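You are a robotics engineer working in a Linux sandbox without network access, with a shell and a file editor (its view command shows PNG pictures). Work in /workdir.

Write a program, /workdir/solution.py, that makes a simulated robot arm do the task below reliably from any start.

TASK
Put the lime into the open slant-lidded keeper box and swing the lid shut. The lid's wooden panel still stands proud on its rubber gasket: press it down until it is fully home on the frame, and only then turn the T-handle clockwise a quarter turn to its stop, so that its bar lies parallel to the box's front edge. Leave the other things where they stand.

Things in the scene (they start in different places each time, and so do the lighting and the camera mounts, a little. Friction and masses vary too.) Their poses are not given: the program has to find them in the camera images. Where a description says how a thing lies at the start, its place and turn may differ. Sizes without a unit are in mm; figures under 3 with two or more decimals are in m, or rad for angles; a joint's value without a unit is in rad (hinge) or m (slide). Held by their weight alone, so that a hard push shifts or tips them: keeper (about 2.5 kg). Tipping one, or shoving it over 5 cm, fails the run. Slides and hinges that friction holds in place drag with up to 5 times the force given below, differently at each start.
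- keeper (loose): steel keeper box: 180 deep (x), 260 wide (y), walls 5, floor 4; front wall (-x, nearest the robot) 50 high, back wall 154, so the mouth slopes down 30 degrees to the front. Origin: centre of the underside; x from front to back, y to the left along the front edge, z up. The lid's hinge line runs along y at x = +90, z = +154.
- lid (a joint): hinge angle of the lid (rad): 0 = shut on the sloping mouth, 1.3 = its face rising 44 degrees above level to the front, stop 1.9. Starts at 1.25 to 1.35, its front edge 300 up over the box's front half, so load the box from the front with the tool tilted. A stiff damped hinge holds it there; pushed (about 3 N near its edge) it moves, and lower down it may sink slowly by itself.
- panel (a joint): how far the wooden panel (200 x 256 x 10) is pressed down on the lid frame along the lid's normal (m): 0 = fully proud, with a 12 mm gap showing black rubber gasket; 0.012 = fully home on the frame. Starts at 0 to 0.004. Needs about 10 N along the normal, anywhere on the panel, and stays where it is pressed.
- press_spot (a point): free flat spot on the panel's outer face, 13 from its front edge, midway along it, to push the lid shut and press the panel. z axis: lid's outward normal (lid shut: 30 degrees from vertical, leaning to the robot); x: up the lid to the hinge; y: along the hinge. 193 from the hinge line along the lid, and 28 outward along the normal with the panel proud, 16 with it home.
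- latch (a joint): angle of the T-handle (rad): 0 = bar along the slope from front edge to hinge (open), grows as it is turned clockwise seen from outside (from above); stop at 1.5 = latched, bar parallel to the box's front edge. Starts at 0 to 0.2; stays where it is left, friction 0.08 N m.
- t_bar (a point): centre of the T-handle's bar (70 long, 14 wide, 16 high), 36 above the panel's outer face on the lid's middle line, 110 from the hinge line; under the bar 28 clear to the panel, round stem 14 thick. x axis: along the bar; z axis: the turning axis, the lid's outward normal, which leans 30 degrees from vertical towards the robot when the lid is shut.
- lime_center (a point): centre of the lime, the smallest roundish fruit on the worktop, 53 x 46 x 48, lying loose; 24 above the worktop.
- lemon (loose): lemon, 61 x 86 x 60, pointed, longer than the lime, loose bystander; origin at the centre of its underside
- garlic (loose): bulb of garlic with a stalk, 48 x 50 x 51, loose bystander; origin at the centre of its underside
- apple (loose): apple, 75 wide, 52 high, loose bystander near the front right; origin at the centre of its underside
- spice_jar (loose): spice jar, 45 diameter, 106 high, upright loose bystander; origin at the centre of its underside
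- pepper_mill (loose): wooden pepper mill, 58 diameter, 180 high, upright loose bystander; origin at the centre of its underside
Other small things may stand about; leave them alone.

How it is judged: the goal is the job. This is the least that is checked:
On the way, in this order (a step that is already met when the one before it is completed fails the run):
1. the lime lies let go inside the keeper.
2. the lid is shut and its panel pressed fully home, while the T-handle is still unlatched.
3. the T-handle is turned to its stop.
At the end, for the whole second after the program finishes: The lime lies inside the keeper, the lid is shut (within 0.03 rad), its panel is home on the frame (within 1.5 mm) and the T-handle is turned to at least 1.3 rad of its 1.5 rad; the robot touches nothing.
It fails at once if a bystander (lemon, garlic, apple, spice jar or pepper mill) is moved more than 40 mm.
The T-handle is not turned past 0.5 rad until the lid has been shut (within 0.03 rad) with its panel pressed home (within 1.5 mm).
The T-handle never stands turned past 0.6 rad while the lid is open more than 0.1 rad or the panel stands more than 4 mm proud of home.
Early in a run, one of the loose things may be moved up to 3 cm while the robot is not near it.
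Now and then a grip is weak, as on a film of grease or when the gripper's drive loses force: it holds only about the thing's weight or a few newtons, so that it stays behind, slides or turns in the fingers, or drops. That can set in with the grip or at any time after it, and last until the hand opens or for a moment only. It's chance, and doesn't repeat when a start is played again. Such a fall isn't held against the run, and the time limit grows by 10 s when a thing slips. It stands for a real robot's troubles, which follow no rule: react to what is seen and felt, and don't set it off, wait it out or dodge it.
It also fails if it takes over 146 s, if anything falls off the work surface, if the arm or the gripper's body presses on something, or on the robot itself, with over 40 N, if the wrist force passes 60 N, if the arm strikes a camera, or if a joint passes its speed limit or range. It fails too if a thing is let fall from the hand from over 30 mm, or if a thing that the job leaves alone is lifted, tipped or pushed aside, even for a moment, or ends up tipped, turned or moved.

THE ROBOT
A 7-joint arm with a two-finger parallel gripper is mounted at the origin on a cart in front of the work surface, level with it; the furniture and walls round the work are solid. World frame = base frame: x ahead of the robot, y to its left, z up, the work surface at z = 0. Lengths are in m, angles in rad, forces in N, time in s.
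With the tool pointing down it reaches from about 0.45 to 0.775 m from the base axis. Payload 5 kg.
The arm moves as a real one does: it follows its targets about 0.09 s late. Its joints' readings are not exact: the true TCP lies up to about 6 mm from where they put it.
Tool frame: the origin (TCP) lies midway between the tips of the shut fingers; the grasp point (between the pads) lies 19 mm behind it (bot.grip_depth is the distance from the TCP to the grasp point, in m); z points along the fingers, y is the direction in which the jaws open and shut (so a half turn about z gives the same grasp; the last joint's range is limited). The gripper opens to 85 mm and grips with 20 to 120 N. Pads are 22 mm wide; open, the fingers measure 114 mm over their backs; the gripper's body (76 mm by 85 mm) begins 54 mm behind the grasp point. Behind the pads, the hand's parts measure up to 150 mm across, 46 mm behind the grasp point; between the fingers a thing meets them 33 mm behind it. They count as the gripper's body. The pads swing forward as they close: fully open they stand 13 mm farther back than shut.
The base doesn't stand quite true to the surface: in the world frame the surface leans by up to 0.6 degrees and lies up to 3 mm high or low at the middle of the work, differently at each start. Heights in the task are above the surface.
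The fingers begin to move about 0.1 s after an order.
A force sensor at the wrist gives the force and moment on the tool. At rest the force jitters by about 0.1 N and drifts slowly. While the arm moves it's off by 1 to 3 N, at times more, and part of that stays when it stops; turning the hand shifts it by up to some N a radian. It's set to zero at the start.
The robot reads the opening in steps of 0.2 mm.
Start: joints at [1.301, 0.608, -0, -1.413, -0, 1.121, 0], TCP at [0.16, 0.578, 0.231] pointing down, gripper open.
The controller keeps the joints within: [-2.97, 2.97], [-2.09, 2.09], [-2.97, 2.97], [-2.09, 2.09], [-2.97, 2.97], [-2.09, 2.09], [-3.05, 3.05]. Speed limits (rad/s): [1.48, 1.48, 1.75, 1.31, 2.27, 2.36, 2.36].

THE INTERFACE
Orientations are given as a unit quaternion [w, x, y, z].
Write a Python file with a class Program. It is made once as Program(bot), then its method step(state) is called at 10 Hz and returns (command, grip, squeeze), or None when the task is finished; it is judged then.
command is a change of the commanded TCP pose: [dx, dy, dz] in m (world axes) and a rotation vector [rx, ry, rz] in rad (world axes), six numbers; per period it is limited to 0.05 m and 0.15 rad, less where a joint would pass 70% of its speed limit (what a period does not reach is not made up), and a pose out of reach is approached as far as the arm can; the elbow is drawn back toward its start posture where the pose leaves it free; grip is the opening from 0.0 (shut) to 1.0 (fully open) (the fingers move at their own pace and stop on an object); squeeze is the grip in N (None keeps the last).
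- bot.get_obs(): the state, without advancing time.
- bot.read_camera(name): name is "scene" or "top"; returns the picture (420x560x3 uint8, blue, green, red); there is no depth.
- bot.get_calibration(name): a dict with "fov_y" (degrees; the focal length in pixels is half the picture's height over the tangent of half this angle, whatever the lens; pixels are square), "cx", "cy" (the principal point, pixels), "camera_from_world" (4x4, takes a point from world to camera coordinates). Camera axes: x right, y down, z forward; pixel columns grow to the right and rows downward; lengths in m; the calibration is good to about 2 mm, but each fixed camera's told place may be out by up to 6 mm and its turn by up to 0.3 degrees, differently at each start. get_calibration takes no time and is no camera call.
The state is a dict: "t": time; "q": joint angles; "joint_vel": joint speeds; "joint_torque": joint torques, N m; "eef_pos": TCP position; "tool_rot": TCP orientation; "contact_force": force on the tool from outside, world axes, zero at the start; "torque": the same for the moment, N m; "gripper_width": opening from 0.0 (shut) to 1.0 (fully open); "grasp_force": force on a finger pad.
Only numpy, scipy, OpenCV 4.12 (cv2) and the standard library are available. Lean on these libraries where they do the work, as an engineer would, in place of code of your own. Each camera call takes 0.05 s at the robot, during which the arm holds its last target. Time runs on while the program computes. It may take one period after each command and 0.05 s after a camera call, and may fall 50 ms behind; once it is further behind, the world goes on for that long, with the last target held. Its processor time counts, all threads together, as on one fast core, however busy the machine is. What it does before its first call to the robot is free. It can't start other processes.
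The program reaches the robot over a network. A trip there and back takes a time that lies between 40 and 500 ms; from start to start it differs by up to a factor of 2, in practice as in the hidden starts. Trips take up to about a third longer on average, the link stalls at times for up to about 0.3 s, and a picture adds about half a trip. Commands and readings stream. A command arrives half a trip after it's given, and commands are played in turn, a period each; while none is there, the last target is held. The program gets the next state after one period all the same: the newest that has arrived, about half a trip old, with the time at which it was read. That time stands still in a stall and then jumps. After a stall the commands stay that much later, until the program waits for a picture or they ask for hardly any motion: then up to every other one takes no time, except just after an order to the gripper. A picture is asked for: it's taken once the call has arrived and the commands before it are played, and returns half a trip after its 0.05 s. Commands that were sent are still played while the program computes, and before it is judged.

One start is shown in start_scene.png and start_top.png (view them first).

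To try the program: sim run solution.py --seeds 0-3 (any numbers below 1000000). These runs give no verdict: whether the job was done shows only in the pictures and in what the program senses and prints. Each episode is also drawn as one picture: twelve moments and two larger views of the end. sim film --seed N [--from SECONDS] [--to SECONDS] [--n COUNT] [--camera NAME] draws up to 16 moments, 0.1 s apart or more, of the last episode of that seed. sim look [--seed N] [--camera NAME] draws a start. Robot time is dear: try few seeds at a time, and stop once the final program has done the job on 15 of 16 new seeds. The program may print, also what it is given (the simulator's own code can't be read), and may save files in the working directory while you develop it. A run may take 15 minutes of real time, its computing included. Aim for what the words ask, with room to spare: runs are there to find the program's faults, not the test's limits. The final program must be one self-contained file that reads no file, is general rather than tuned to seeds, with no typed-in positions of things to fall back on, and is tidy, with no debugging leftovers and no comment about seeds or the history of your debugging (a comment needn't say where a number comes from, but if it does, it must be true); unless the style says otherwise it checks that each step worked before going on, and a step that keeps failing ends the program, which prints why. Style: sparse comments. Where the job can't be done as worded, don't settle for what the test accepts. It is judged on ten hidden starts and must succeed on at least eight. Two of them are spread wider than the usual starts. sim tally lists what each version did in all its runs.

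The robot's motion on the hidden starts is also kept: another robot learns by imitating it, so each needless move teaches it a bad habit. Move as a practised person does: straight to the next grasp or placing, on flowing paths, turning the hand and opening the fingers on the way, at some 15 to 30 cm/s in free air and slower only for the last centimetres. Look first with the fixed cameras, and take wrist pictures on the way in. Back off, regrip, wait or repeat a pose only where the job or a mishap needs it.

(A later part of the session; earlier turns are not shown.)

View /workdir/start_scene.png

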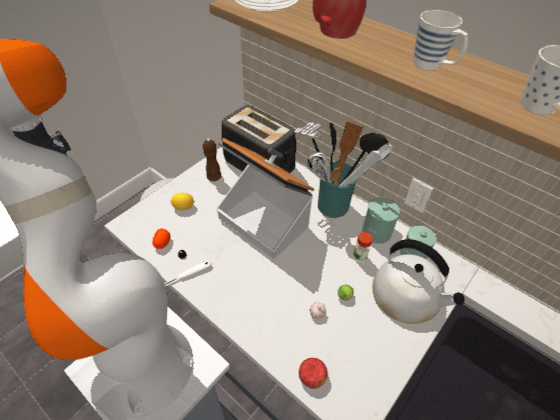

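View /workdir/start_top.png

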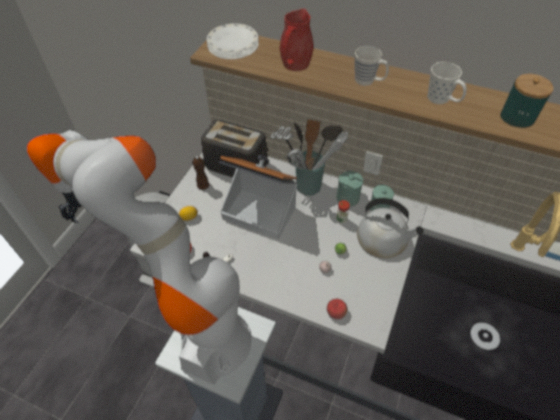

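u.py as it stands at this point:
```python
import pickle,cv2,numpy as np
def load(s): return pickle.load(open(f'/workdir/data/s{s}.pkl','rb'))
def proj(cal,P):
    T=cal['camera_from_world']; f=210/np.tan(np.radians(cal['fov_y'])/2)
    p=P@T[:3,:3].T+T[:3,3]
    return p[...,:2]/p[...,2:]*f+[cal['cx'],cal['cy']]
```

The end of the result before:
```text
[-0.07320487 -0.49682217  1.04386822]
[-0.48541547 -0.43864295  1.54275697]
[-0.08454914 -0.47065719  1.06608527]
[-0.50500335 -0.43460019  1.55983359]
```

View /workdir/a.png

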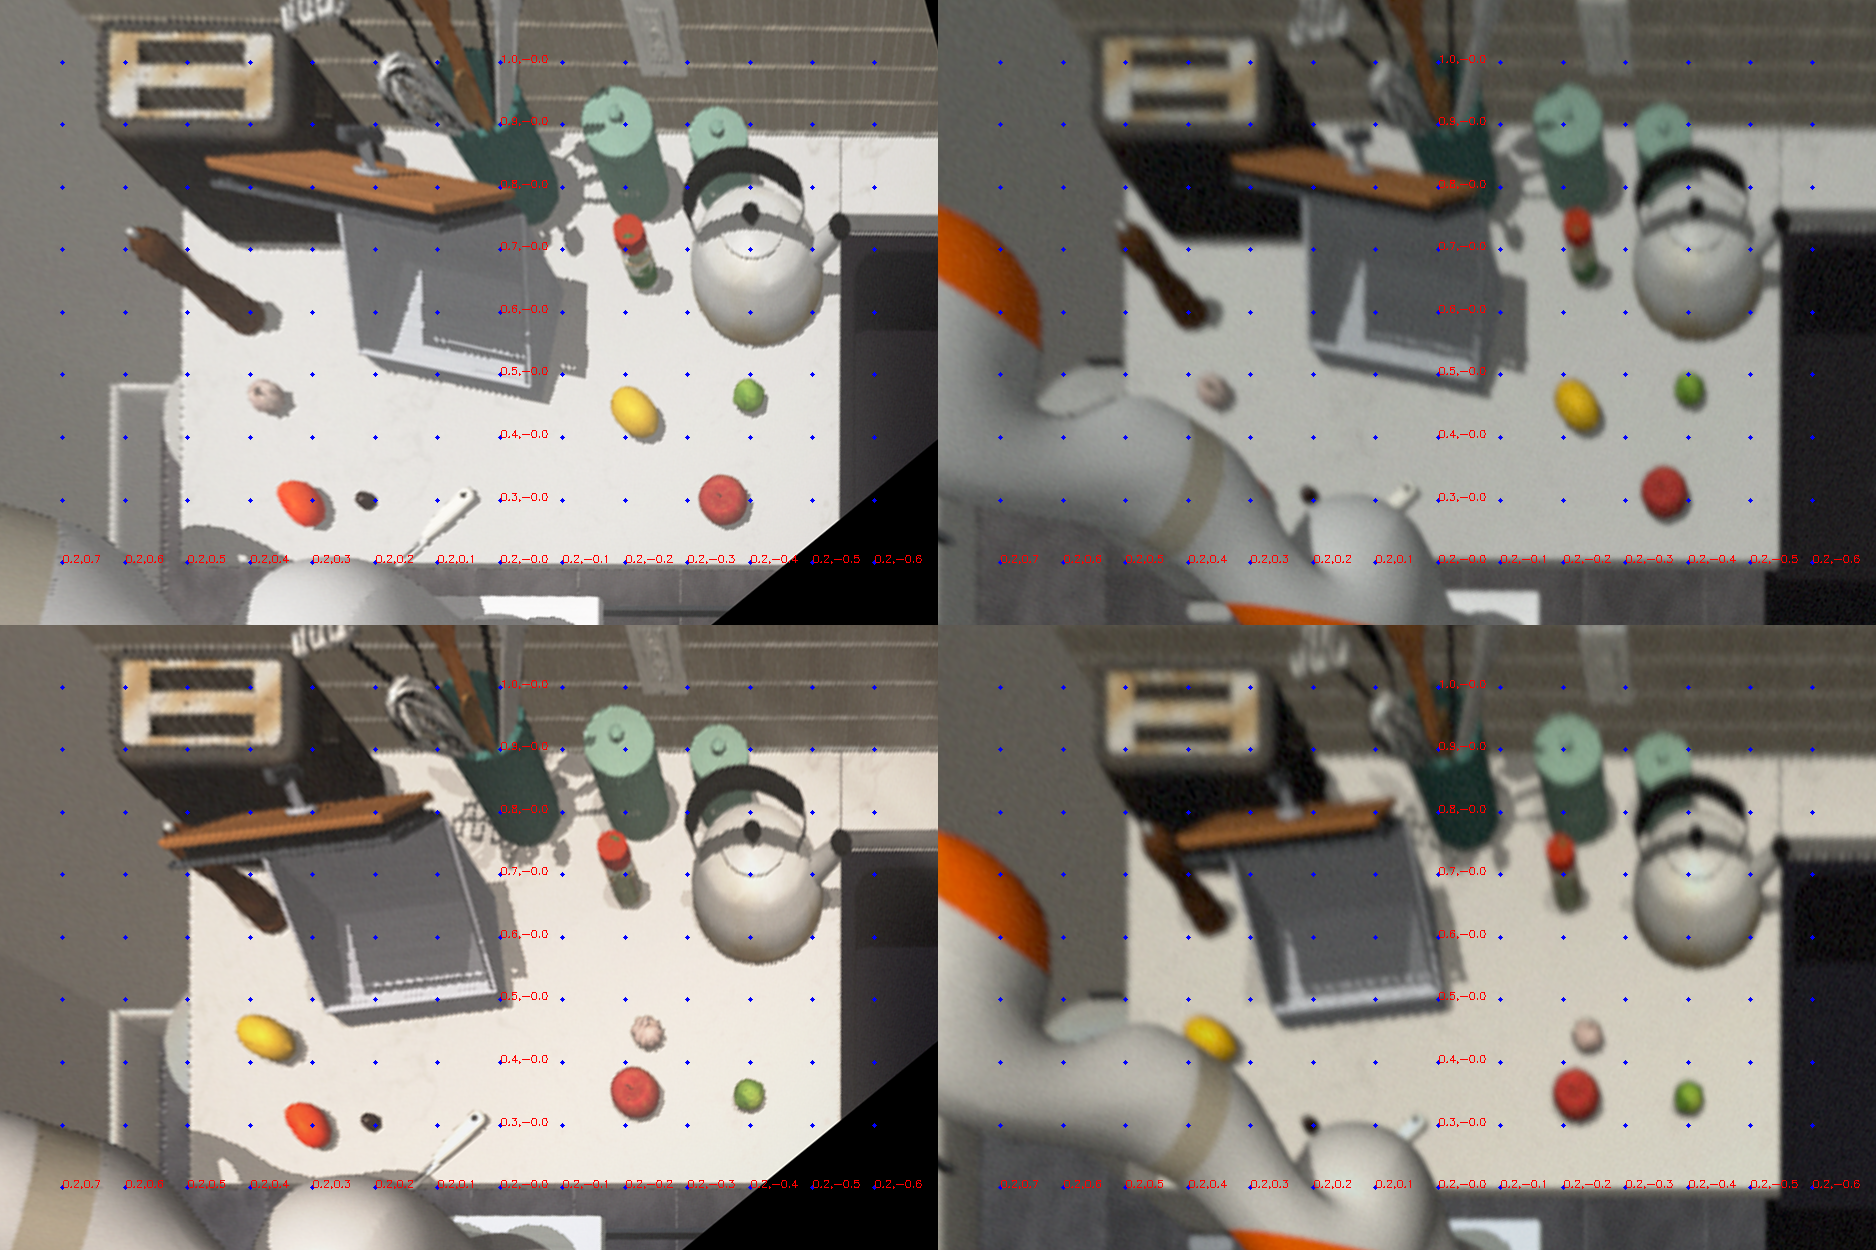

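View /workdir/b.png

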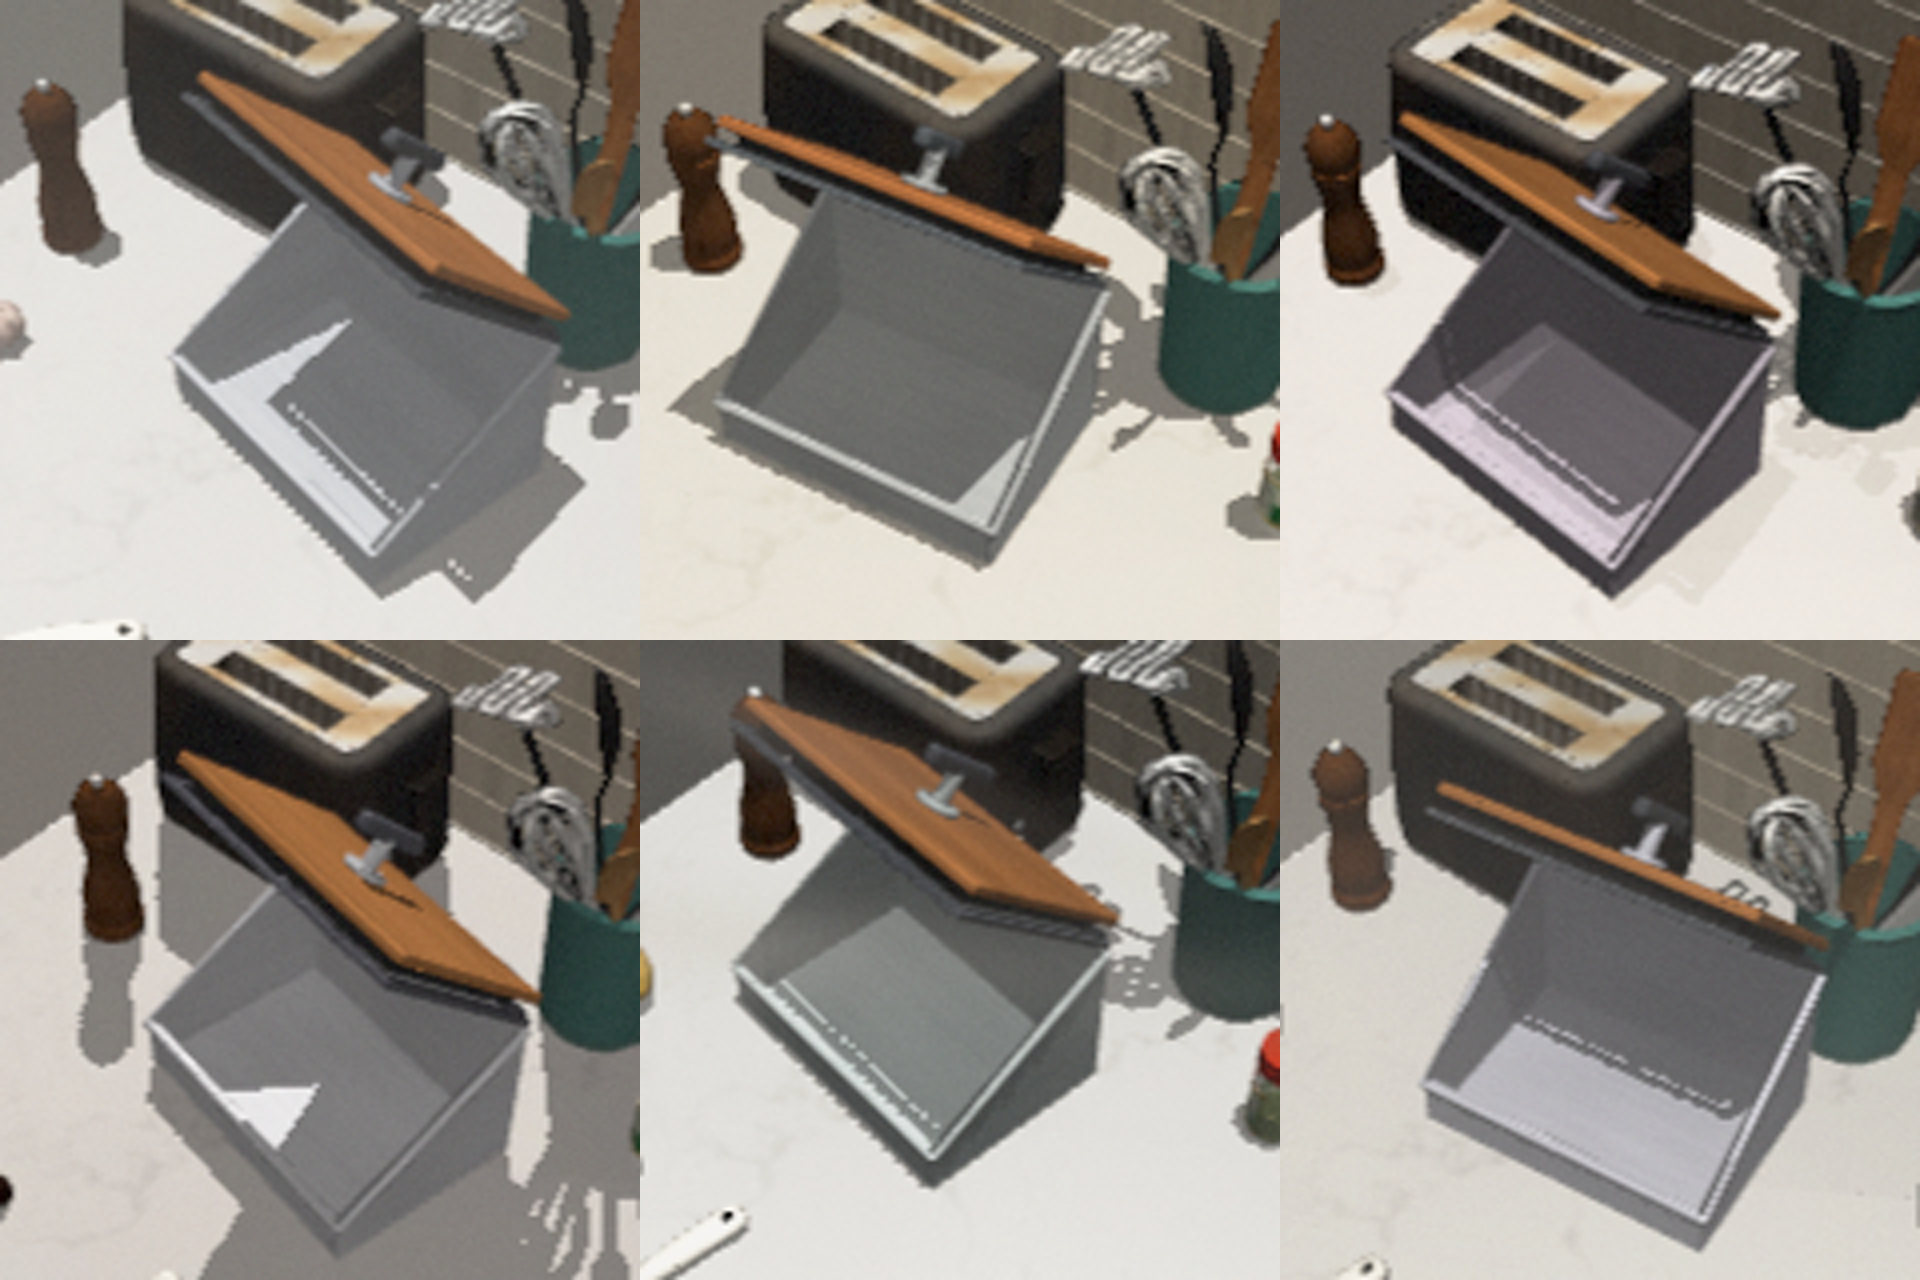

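```bash
cd /workdir; cat > vis.py <<'E'
import cv2
import numpy as np
from scipy import ndimage, optimize
from scipy.spatial.transform import Rotation

UP = np.array([0.0, 0.0, 1.0])
HALF_X, HALF_Y, WALL, FLOOR, FRONT_H, BACK_H = 0.090, 0.130, 0.005, 0.004, 0.050, 0.154
SLOPE = np.radians(30)
PANEL_BACK, PANEL_FRONT, PANEL_HALF, PANEL_THICK = 0.006, 0.206, 0.128, 0.010
FACE_PROUD, FACE_HOME = 0.026, 0.016
LID_OPEN = 1.3
LIME_R = 0.024

def grid(*axes):
    return np.stack(np.meshgrid(*axes, indexing="ij"), -1).reshape(-1, len(axes))

def unit(v):
    return v / (np.linalg.norm(v, axis=-1, keepdims=True) + 1e-12)

class View:
    def __init__(self, image, cal):
        self.image = image
        self.pose = np.asarray(cal["camera_from_world"])
        self.focal = image.shape[0] / 2 / np.tan(np.radians(cal["fov_y"]) / 2)
        self.centre = np.array([cal["cx"], cal["cy"]])
        self.eye = -self.pose[:3, :3].T @ self.pose[:3, 3]
        self.hsv = cv2.cvtColor(image, cv2.COLOR_BGR2HSV)
        b, g, r = cv2.split(image.astype(np.float32))
        self.shade = np.log((b + g + r) / 3 + 20)
        self.warmth = (r - b) / (r + b + 60)
        self.wood = cv2.inRange(self.hsv, (7, 110, 60), (18, 225, 255)).astype(np.float32) / 255

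    def project(self, points):
        p = points @ self.pose[:3, :3].T + self.pose[:3, 3]
        return p[..., :2] / p[..., 2:] * self.focal + self.centre

    def at_height(self, pixel, z):
        ray = self.pose[:3, :3].T @ np.append((pixel - self.centre) / self.focal, 1)
        return self.eye + ray * (z - self.eye[2]) / ray[2]

def sample(layer, pixels):
    return cv2.remap(layer, pixels.astype(np.float32), None, cv2.INTER_LINEAR)

def gradient(layer, blur):
    smooth = cv2.GaussianBlur(layer, (0, 0), blur)
    return np.dstack([cv2.Scharr(smooth, -1, 1, 0), cv2.Scharr(smooth, -1, 0, 1)]) / 32

def lid_to_box(points, angle):
    """(from the hinge, left, outward) -> box frame"""
    s, y, h = np.moveaxis(np.asarray(points, float), -1, 0)
    c, n = np.cos(angle - SLOPE), np.sin(angle - SLOPE)
    return np.stack(np.broadcast_arrays(HALF_X - s * c + h * n, y, BACK_H + s * n + h * c), -1)

def box_to_world(points, pose):
    x, y, z = np.moveaxis(np.asarray(points, float), -1, 0)
    c, n = np.cos(pose[2]), np.sin(pose[2])
    return np.stack(np.broadcast_arrays(pose[0] + c * x - n * y, pose[1] + n * x + c * y, z), -1)

def pieces(lines, spacing):
    out = []
    for line in lines:
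        for a, b in zip(line[:-1], line[1:]):
            p = np.linspace(a, b, max(1, round(np.linalg.norm(np.subtract(a, b)) / spacing)) + 1)
            out += list(zip(p[:-1], p[1:]))
    return np.array(out).reshape(-1, 3)

def box_edges(spacing, shut):
    x, y, f, b, w = HALF_X, HALF_Y, FRONT_H, BACK_H, WALL
    lines = [[(-x, y, f), (-x, y, 0), (-x, -y, 0), (x, -y, 0), (x, -y, b)], [(-x, -y, 0), (-x, -y, f)]]
    if not shut:
        lines += [[(x, y, b), (-x, y, f), (-x, -y, f), (x, -y, b)],
                  [(x, y - w, b), (w - x, y - w, f), (w - x, w - y, f), (x, w - y, b)]]
    return pieces(lines, spacing)

def panel_edges(spacing, face):
    a, b, y, u = PANEL_BACK, PANEL_FRONT, PANEL_HALF, face - PANEL_THICK
    return pieces([[(a, -y, face), (a, y, face), (b, y, face), (b, y, u), (b, -y, u), (a, -y, u), (a, -y, face)]], spacing)

def edge_match(view, grad, ends, soft):
    uv = view.project(ends)
    a, b = uv[:, ::2], uv[:, 1::2]
    t, g = unit(b - a), sample(grad, (a + b) / 2)
    across, along = g[..., 0] * t[..., 1] - g[..., 1] * t[..., 0], (g * t).sum(-1)
    return across / (np.abs(across) + 2 * np.abs(along) + soft)

def keeper_score(views, blur, spacing, shut):
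    grads = [(gradient(v.shade, blur), gradient(v.warmth, blur)) for v in views]
    box, panel = box_edges(spacing, shut), panel_edges(spacing, FACE_HOME if shut else FACE_PROUD)
    def score(poses):
        p = np.atleast_2d(poses).T[..., None]
        b, w = box_to_world(box, p), box_to_world(lid_to_box(panel, p[3]), p)
        soft = 0.08 / max(blur, 1)
        return np.mean([np.hstack([np.abs(edge_match(v, gs, b, soft)), np.maximum(edge_match(v, gw, w, soft), 0)]).mean(1)
                        for v, (gs, gw) in zip(views, grads)], 0)
    return score

def refine(score, pose, steps):
    pose = np.array(pose, float)
    simplex = np.vstack([np.zeros(4), np.eye(4)])
    r = optimize.minimize(lambda d: -score(pose + d * steps)[0], simplex[0], method="Nelder-Mead", options=dict(initial_simplex=simplex, xatol=0.05, fatol=1e-3, maxfev=150))
    return pose + r.x * steps, -r.fun

def find_keeper(views):
    v = views[0]
    poses = grid(np.arange(0.35, 0.80, 0.012), np.arange(-0.45, 0.45, 0.012), np.arange(-0.7, 0.71, 0.07), [LID_OPEN])
    edge = lid_to_box(grid([PANEL_FRONT], np.linspace(-0.11, 0.11, 5), [FACE_PROUD - 0.005]), LID_OPEN)
    wood = cv2.dilate(v.wood, np.ones((7, 7)))
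    for p in edge:
        uv = v.project(box_to_world(p, poses.T))
        poses = poses[ndimage.map_coordinates(wood, uv.T[::-1], order=0) > 0]
    s = keeper_score(views[:1], 1.5, 0.03, False)(poses)
    mid = keeper_score(views, 1.2, 0.02, False)
    fine = keeper_score(views, 0.6, 0.008, False)
    steps = np.array([0.005, 0.005, 0.03, 0.03])
    c = [refine(mid, p, steps) for p in poses[np.argsort(-s)[:4]]]
    return refine(fine, max(c, key=lambda r: r[1])[0], steps / 2) + (len(poses),)

def find_lime(v, z=LIME_R):
    mask = cv2.inRange(v.hsv, (30, 95, 35), (55, 255, 255))
    n, lab, stats, cen = cv2.connectedComponentsWithStats(mask)
    out = []
    for i in range(1, n):
        p = v.at_height(cen[i], z)
        d = (v.pose[:3, :3] @ p + v.pose[:3, 3])
        full = np.pi * (LIME_R * v.focal / d[2]) ** 2 * np.linalg.norm(d) / d[2]
        if stats[i, 4] / full > .1: out.append((p[:2].round(4), round(stats[i, 4] / full, 2)))
    return out
E
cat > t1.py <<'E'
from u import *; from vis import *; import time
np.set_printoptions(precision=4,suppress=True,linewidth=200)
ims=[]
for s in range(16):
    d=load(s); t=time.process_time()
    vs=[View(d[c][0],d['cal_'+c]) for c in ('scene','top')]
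    p,sc,n=find_keeper(vs); t=time.process_time()-t
    ind=[refine(keeper_score([v],.6,.008,False),p,np.array([.003,.003,.015,.015])) for v in vs]
    w=box_to_world(lid_to_box([.11,0,.052+.285],0),p)
    print(s,p,round(sc,2),n,round(t,2),[((i[0]-p)*1000).round() for i in ind],[round(float(i[1]),2) for i in ind],'wrist %.3f'%np.linalg.norm(w-[0,0,.36]))
    print('     ',find_lime(vs[0]),find_lime(vs[1]))
    v=vs[0]; q=ind[0][0]
    im=cv2.resize(v.image[115:275,195:355],None,fx=3,fy=3,interpolation=cv2.INTER_CUBIC)
    for P in (box_edges(.015,False),lid_to_box(panel_edges(.015,FACE_PROUD),q[3])):
        for u in v.project(box_to_world(P,q)): cv2.circle(im,tuple(np.round((u-[195,115]+.5)*3-.5).astype(int)),1,(0,255,0),-1)
    ims.append(im)
cv2.imwrite('a.png',np.vstack([np.hstack(ims[i:i+4]) for i in range(0,16,4)]))
E
OMP_NUM_THREADS=1 python3 t1.py
```

View /workdir/a.png

```text
0 [ 0.5716  0.0445 -0.1974  1.3439] 0.4 214 0.11 [array([-2.,  1., -7.,  7.]), array([  5.,  -3., -14., -12.])] [0.42, 0.42] wrist 0.410
      [(array([ 0.4571, -0.3988]), np.float64(0.77))] [(array([ 0.4629, -0.4024]), np.float64(0.73))]
1 [0.5602 0.1267 0.1773 1.3277] 0.45 146 0.1 [array([ 1., -3.,  2.,  6.]), array([ -3.,   6., -12., -16.])] [0.54, 0.46] wrist 0.402
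      [(array([ 0.4351, -0.1521]), np.float64(0.86))] [(array([ 0.4266, -0.1458]), np.float64(0.7))]
2 [ 0.5513  0.0513 -0.1796  1.3381] 0.43 246 0.1 [array([-4.,  1.,  4.,  8.]), array([ 6., -6.,  0.,  6.])] [0.52, 0.45] wrist 0.390
      [(array([ 0.426 , -0.3114]), np.float64(0.85))] [(array([ 0.4365, -0.3165]), np.float64(0.7))]
3 [0.5382 0.033  0.0363 1.3515] 0.48 139 0.1 [array([ 0.,  4., -1.,  1.]), array([-2.,  0., -3., -3.])] [0.51, 0.47] wrist 0.367
      [(array([0.5077, 0.3963]), np.float64(0.81))] [(array([0.5057, 0.3924]), np.float64(0.65))]
4 [ 0.5761  0.0704 -0.1634  1.3508] 0.45 225 0.1 [array([1., 0., 1., 6.]), array([ -2.,  -0.,  -4., -19.])] [0.47, 0.48] wrist 0.418
      [(array([ 0.4619, -0.1708]), np.float64(0.78))] [(array([ 0.4544, -0.1761]), np.float64(0.67))]
5 [ 0.5764  0.1062 -0.0902  1.3132] 0.52 201 0.09 [array([ 1.,  2., -6.,  3.]), array([-4., -3.,  3., -5.])] [0.56, 0.52] wrist 0.423
      [(array([ 0.4234, -0.419 ]), np.float64(0.83))] [(array([ 0.416 , -0.4217]), np.float64(0.65))]
6 [ 0.5687  0.0554 -0.042   1.3664] 0.41 146 0.1 [array([ 3.,  3., -8., -6.]), array([-5., -4., 14.,  2.])] [0.46, 0.41] wrist 0.401
      [(array([ 0.5437, -0.2951]), np.float64(0.75))] [(array([ 0.541 , -0.2982]), np.float64(0.5))]
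7 [ 0.569   0.1225 -0.1097  1.3326] 0.48 195 0.1 [array([-1., -3., -8., -0.]), array([ 2.,  2., -1.,  5.])] [0.51, 0.49] wrist 0.422
      [(array([0.368 , 0.4579]), np.float64(0.75))] [(array([ 0.6545, -0.2021]), np.float64(0.11))]
8 [0.559  0.1234 0.1194 1.3049] 0.44 146 0.1 [array([1., 0., 2., 7.]), array([  5.,   1.,   2., -45.])] [0.48, 0.45] wrist 0.401
      [(array([ 0.3399, -0.3991]), np.float64(0.81))] [(array([ 0.3311, -0.4012]), np.float64(0.77))]
9 [0.5853 0.0471 0.1126 1.3402] 0.44 92 0.1 [array([-4.,  4., -4.,  9.]), array([ 2., -7., -2., 16.])] [0.52, 0.44] wrist 0.415
      [(array([ 0.392 , -0.1875]), np.float64(0.83))] [(array([ 0.4015, -0.1926]), np.float64(0.65))]
10 [ 0.5902  0.0409 -0.146   1.3057] 0.43 203 0.11 [array([1., 0., 2., 5.]), array([-3., -2.,  0., -9.])] [0.45, 0.45] wrist 0.425
      [(array([ 0.5226, -0.2867]), np.float64(0.79))] [(array([ 0.5175, -0.2889]), np.float64(0.65))]
11 [ 0.536   0.0683 -0.192   1.2925] 0.39 243 0.11 [array([0., 0., 3., 8.]), array([-5.,  3., -6.,  4.])] [0.45, 0.35] wrist 0.380
      [(array([0.3215, 0.2777]), np.float64(0.83))] [(array([0.3215, 0.2728]), np.float64(0.32))]
12 [ 0.5525  0.1239 -0.1269  1.2798] 0.48 250 0.11 [array([ 1., -0.,  1., -5.]), array([-2.,  5., -2., 10.])] [0.52, 0.47] wrist 0.408
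      [(array([ 0.3599, -0.3238]), np.float64(0.85))] [(array([ 0.3608, -0.3206]), np.float64(0.66))]
13 [ 0.5853  0.1164 -0.0995  1.3234] 0.44 200 0.1 [array([-4., -1., -3.,  8.]), array([ 4.,  1., -1.,  5.])] [0.49, 0.44] wrist 0.435
      [(array([ 0.442 , -0.2092]), np.float64(0.86))] [(array([ 0.4523, -0.208 ]), np.float64(0.59))]
14 [0.58   0.063  0.1342 1.3389] 0.42 83 0.1 [array([ 1., -1.,  7.,  7.]), array([-7.,  2.,  9.,  7.])] [0.46, 0.43] wrist 0.411
      [(array([ 0.3648, -0.4365]), np.float64(0.8))] [(array([ 0.3619, -0.4321]), np.float64(0.73))]
15 [ 0.5735  0.1073 -0.199   1.2932] 0.47 287 0.1 [array([-1., -2.,  6.,  6.]), array([-2.,  6., -3., -8.])] [0.54, 0.45] wrist 0.428
      [(array([ 0.463 , -0.3938]), np.float64(0.85))] [(array([ 0.4637, -0.3882]), np.float64(0.51))]
```

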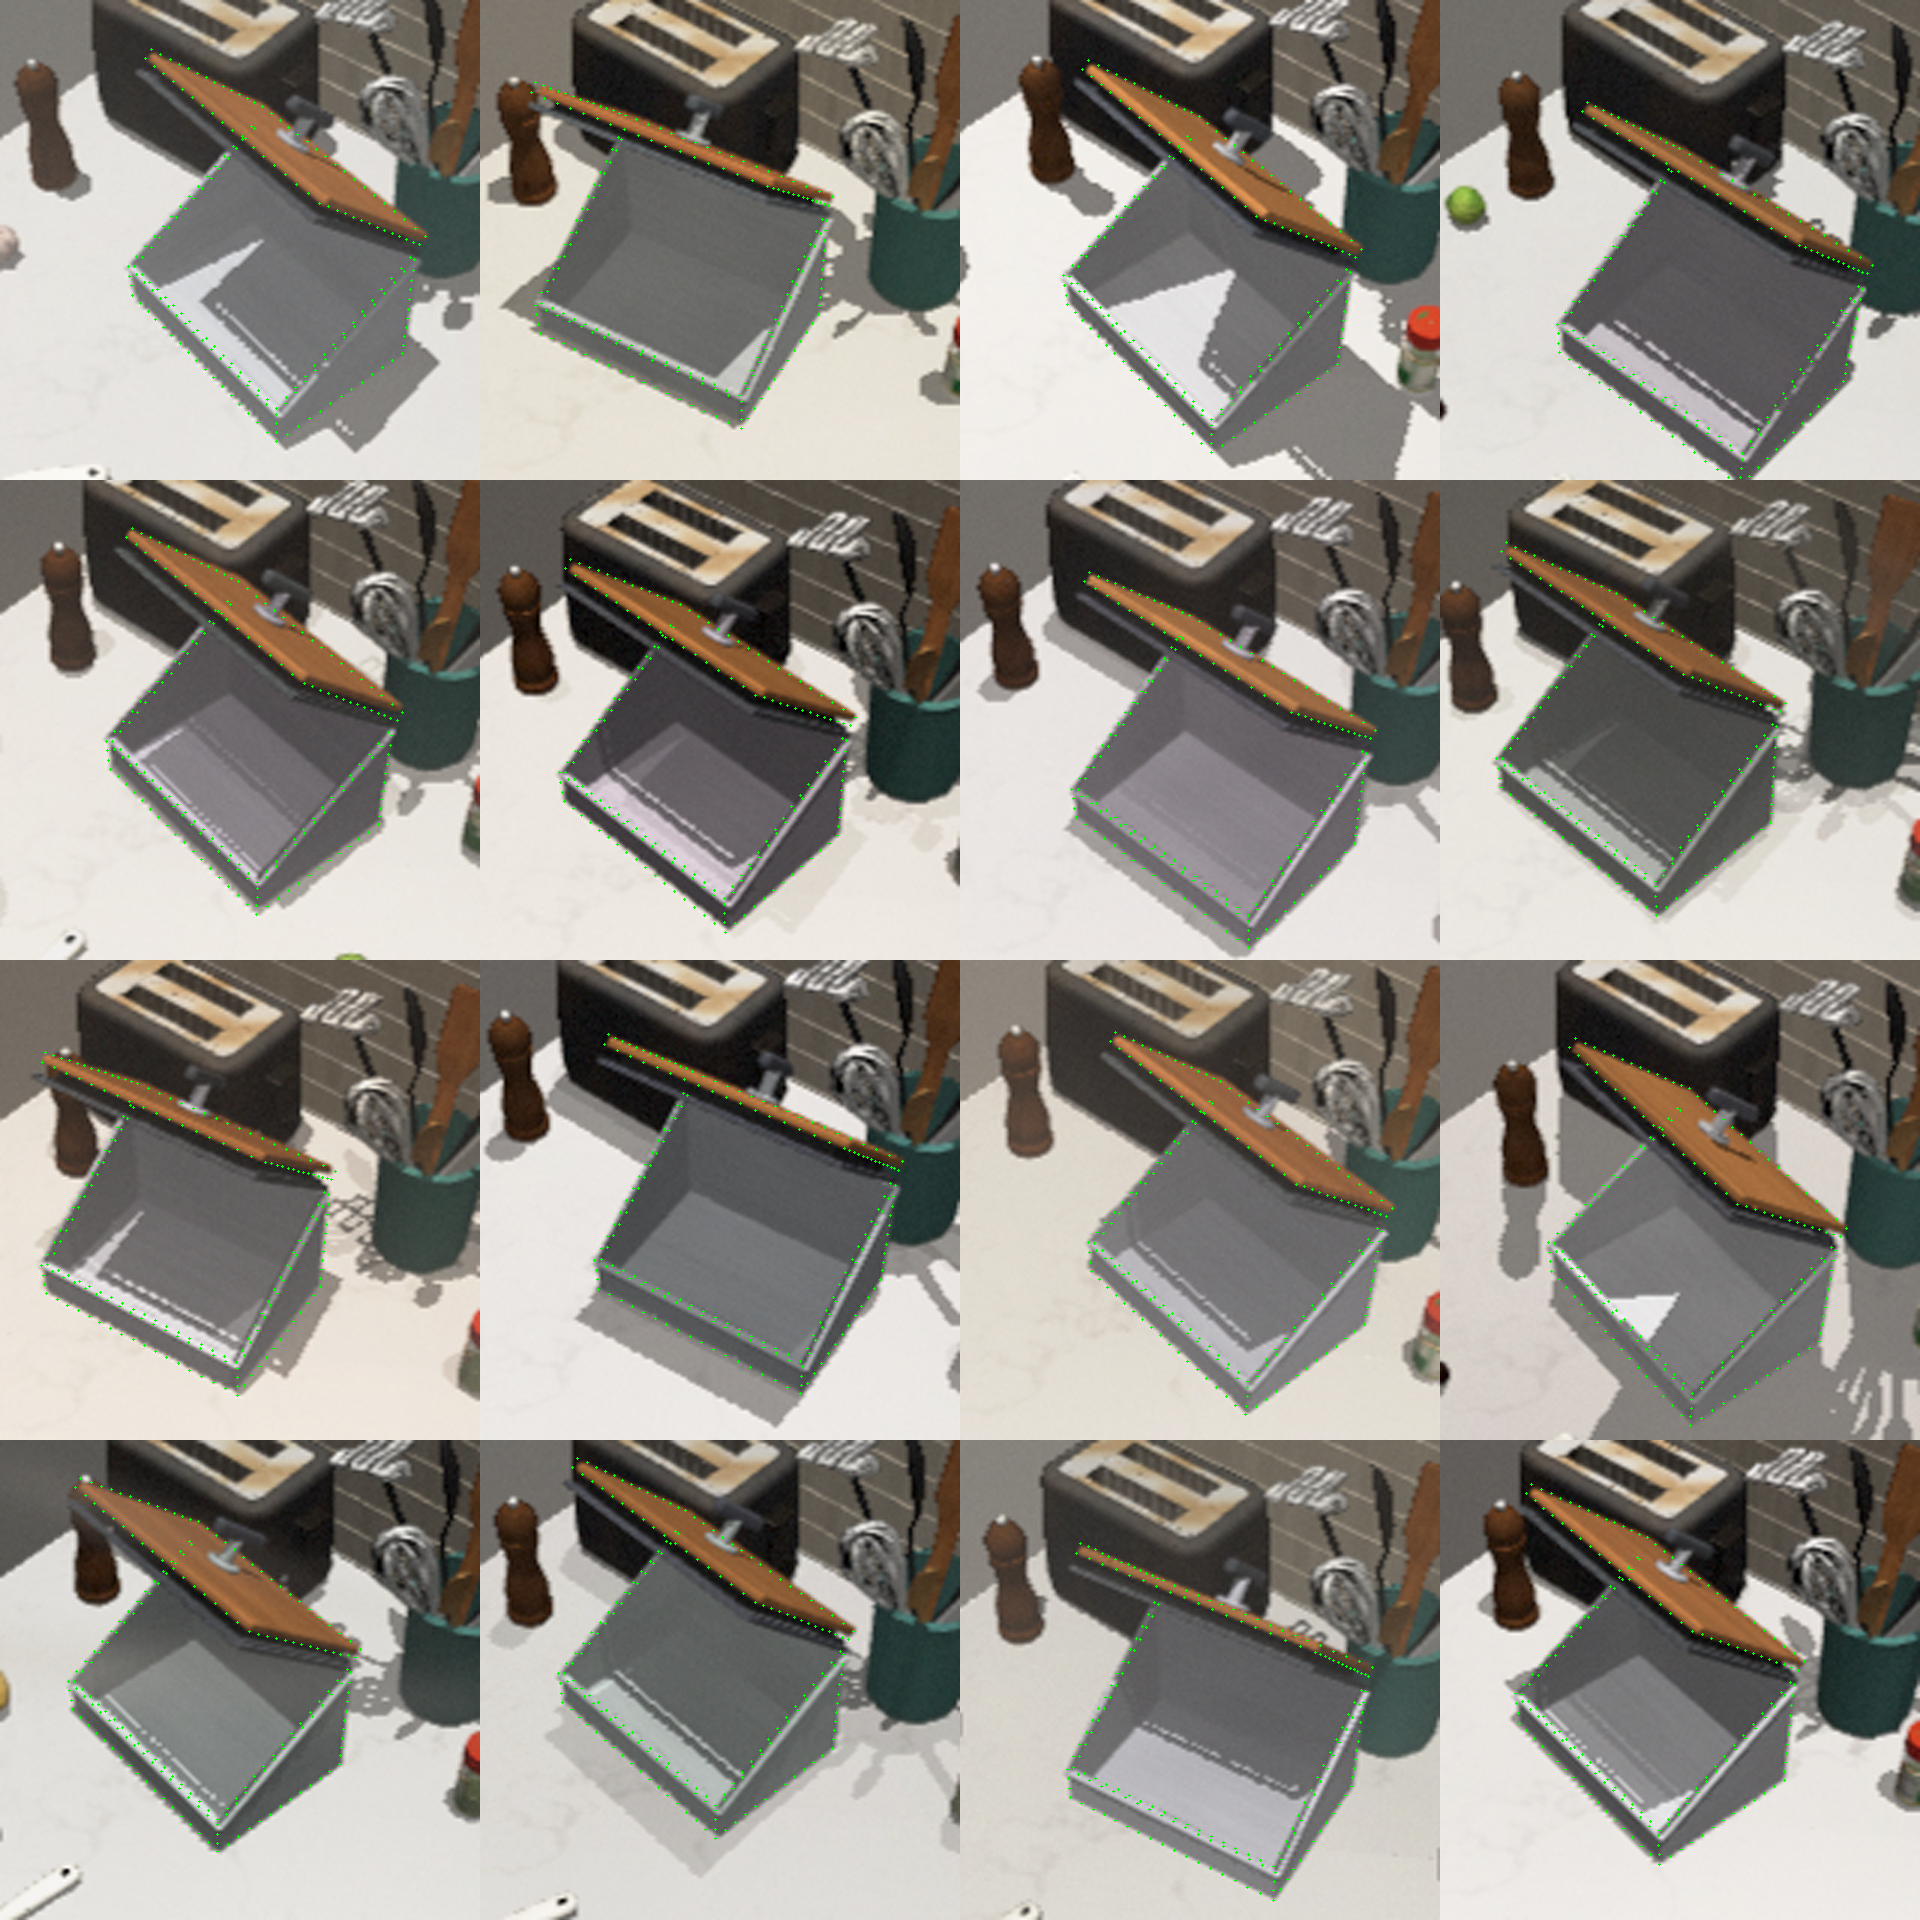

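```bash
cd /workdir; cat > t2.py <<'E'
from u import *; from vis import *; import time
def clutter(v):
    img=cv2.GaussianBlur(v.image,(0,0),0.8).astype(np.float32)
    probe=v.project(grid(np.linspace(.3,.6,15),np.linspace(-.4,.4,30),[0.]))[None]
    cols=sample(img,probe)[0]; top=np.median(cols[cols.sum(1)>np.median(cols.sum(1))],0)
    rel=img/top; level=rel.mean(2); tint=np.ptp(rel,axis=2)/(level+.05)
    g=np.linalg.norm(gradient(v.shade,0.8),axis=2)
    plain=(tint<.13)&(level>.33)
    flat=cv2.morphologyEx((plain&(g<.010)).astype(np.uint8),cv2.MORPH_OPEN,np.ones((3,3)))
    flat=cv2.morphologyEx(flat,cv2.MORPH_CLOSE,cv2.getStructuringElement(cv2.MORPH_ELLIPSE,(11,11)))
    return plain,flat
ims=[]
for s in (0,2,3,6,8,10,11,14):
    d=load(s); v=View(d['scene'][0],d['cal_scene']); p,f=clutter(v)
    im=v.image.copy(); im[f==0]=im[f==0]//2+np.uint8([120,0,0]); im[~p]=v.image[~p]//2+np.uint8([0,0,120])
    ims.append(cv2.resize(im[70:420,70:470],(500,438)))
cv2.imwrite('a.png',np.vstack([np.hstack(ims[:4]),np.hstack(ims[4:])]))
d=load(0); o=[]
for c in ('scene','top'):
    im=d[c][0].copy()
    for x,z,col in ((.89,0,(0,255,0)),(.89,.5,(0,255,0)),(.89,.6,(255,0,0)),(.7,.5,(0,255,0)),(.7,.6,(255,0,0))):
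        a,b=proj(d['cal_'+c],np.array([[x,-.5,z],[x,.5,z]])).astype(int); cv2.line(im,tuple(a),tuple(b),col)
    o.append(im)
cv2.imwrite('b.png',np.hstack(o))
E
python3 t2.py
```

View /workdir/a.png

View /workdir/b.png

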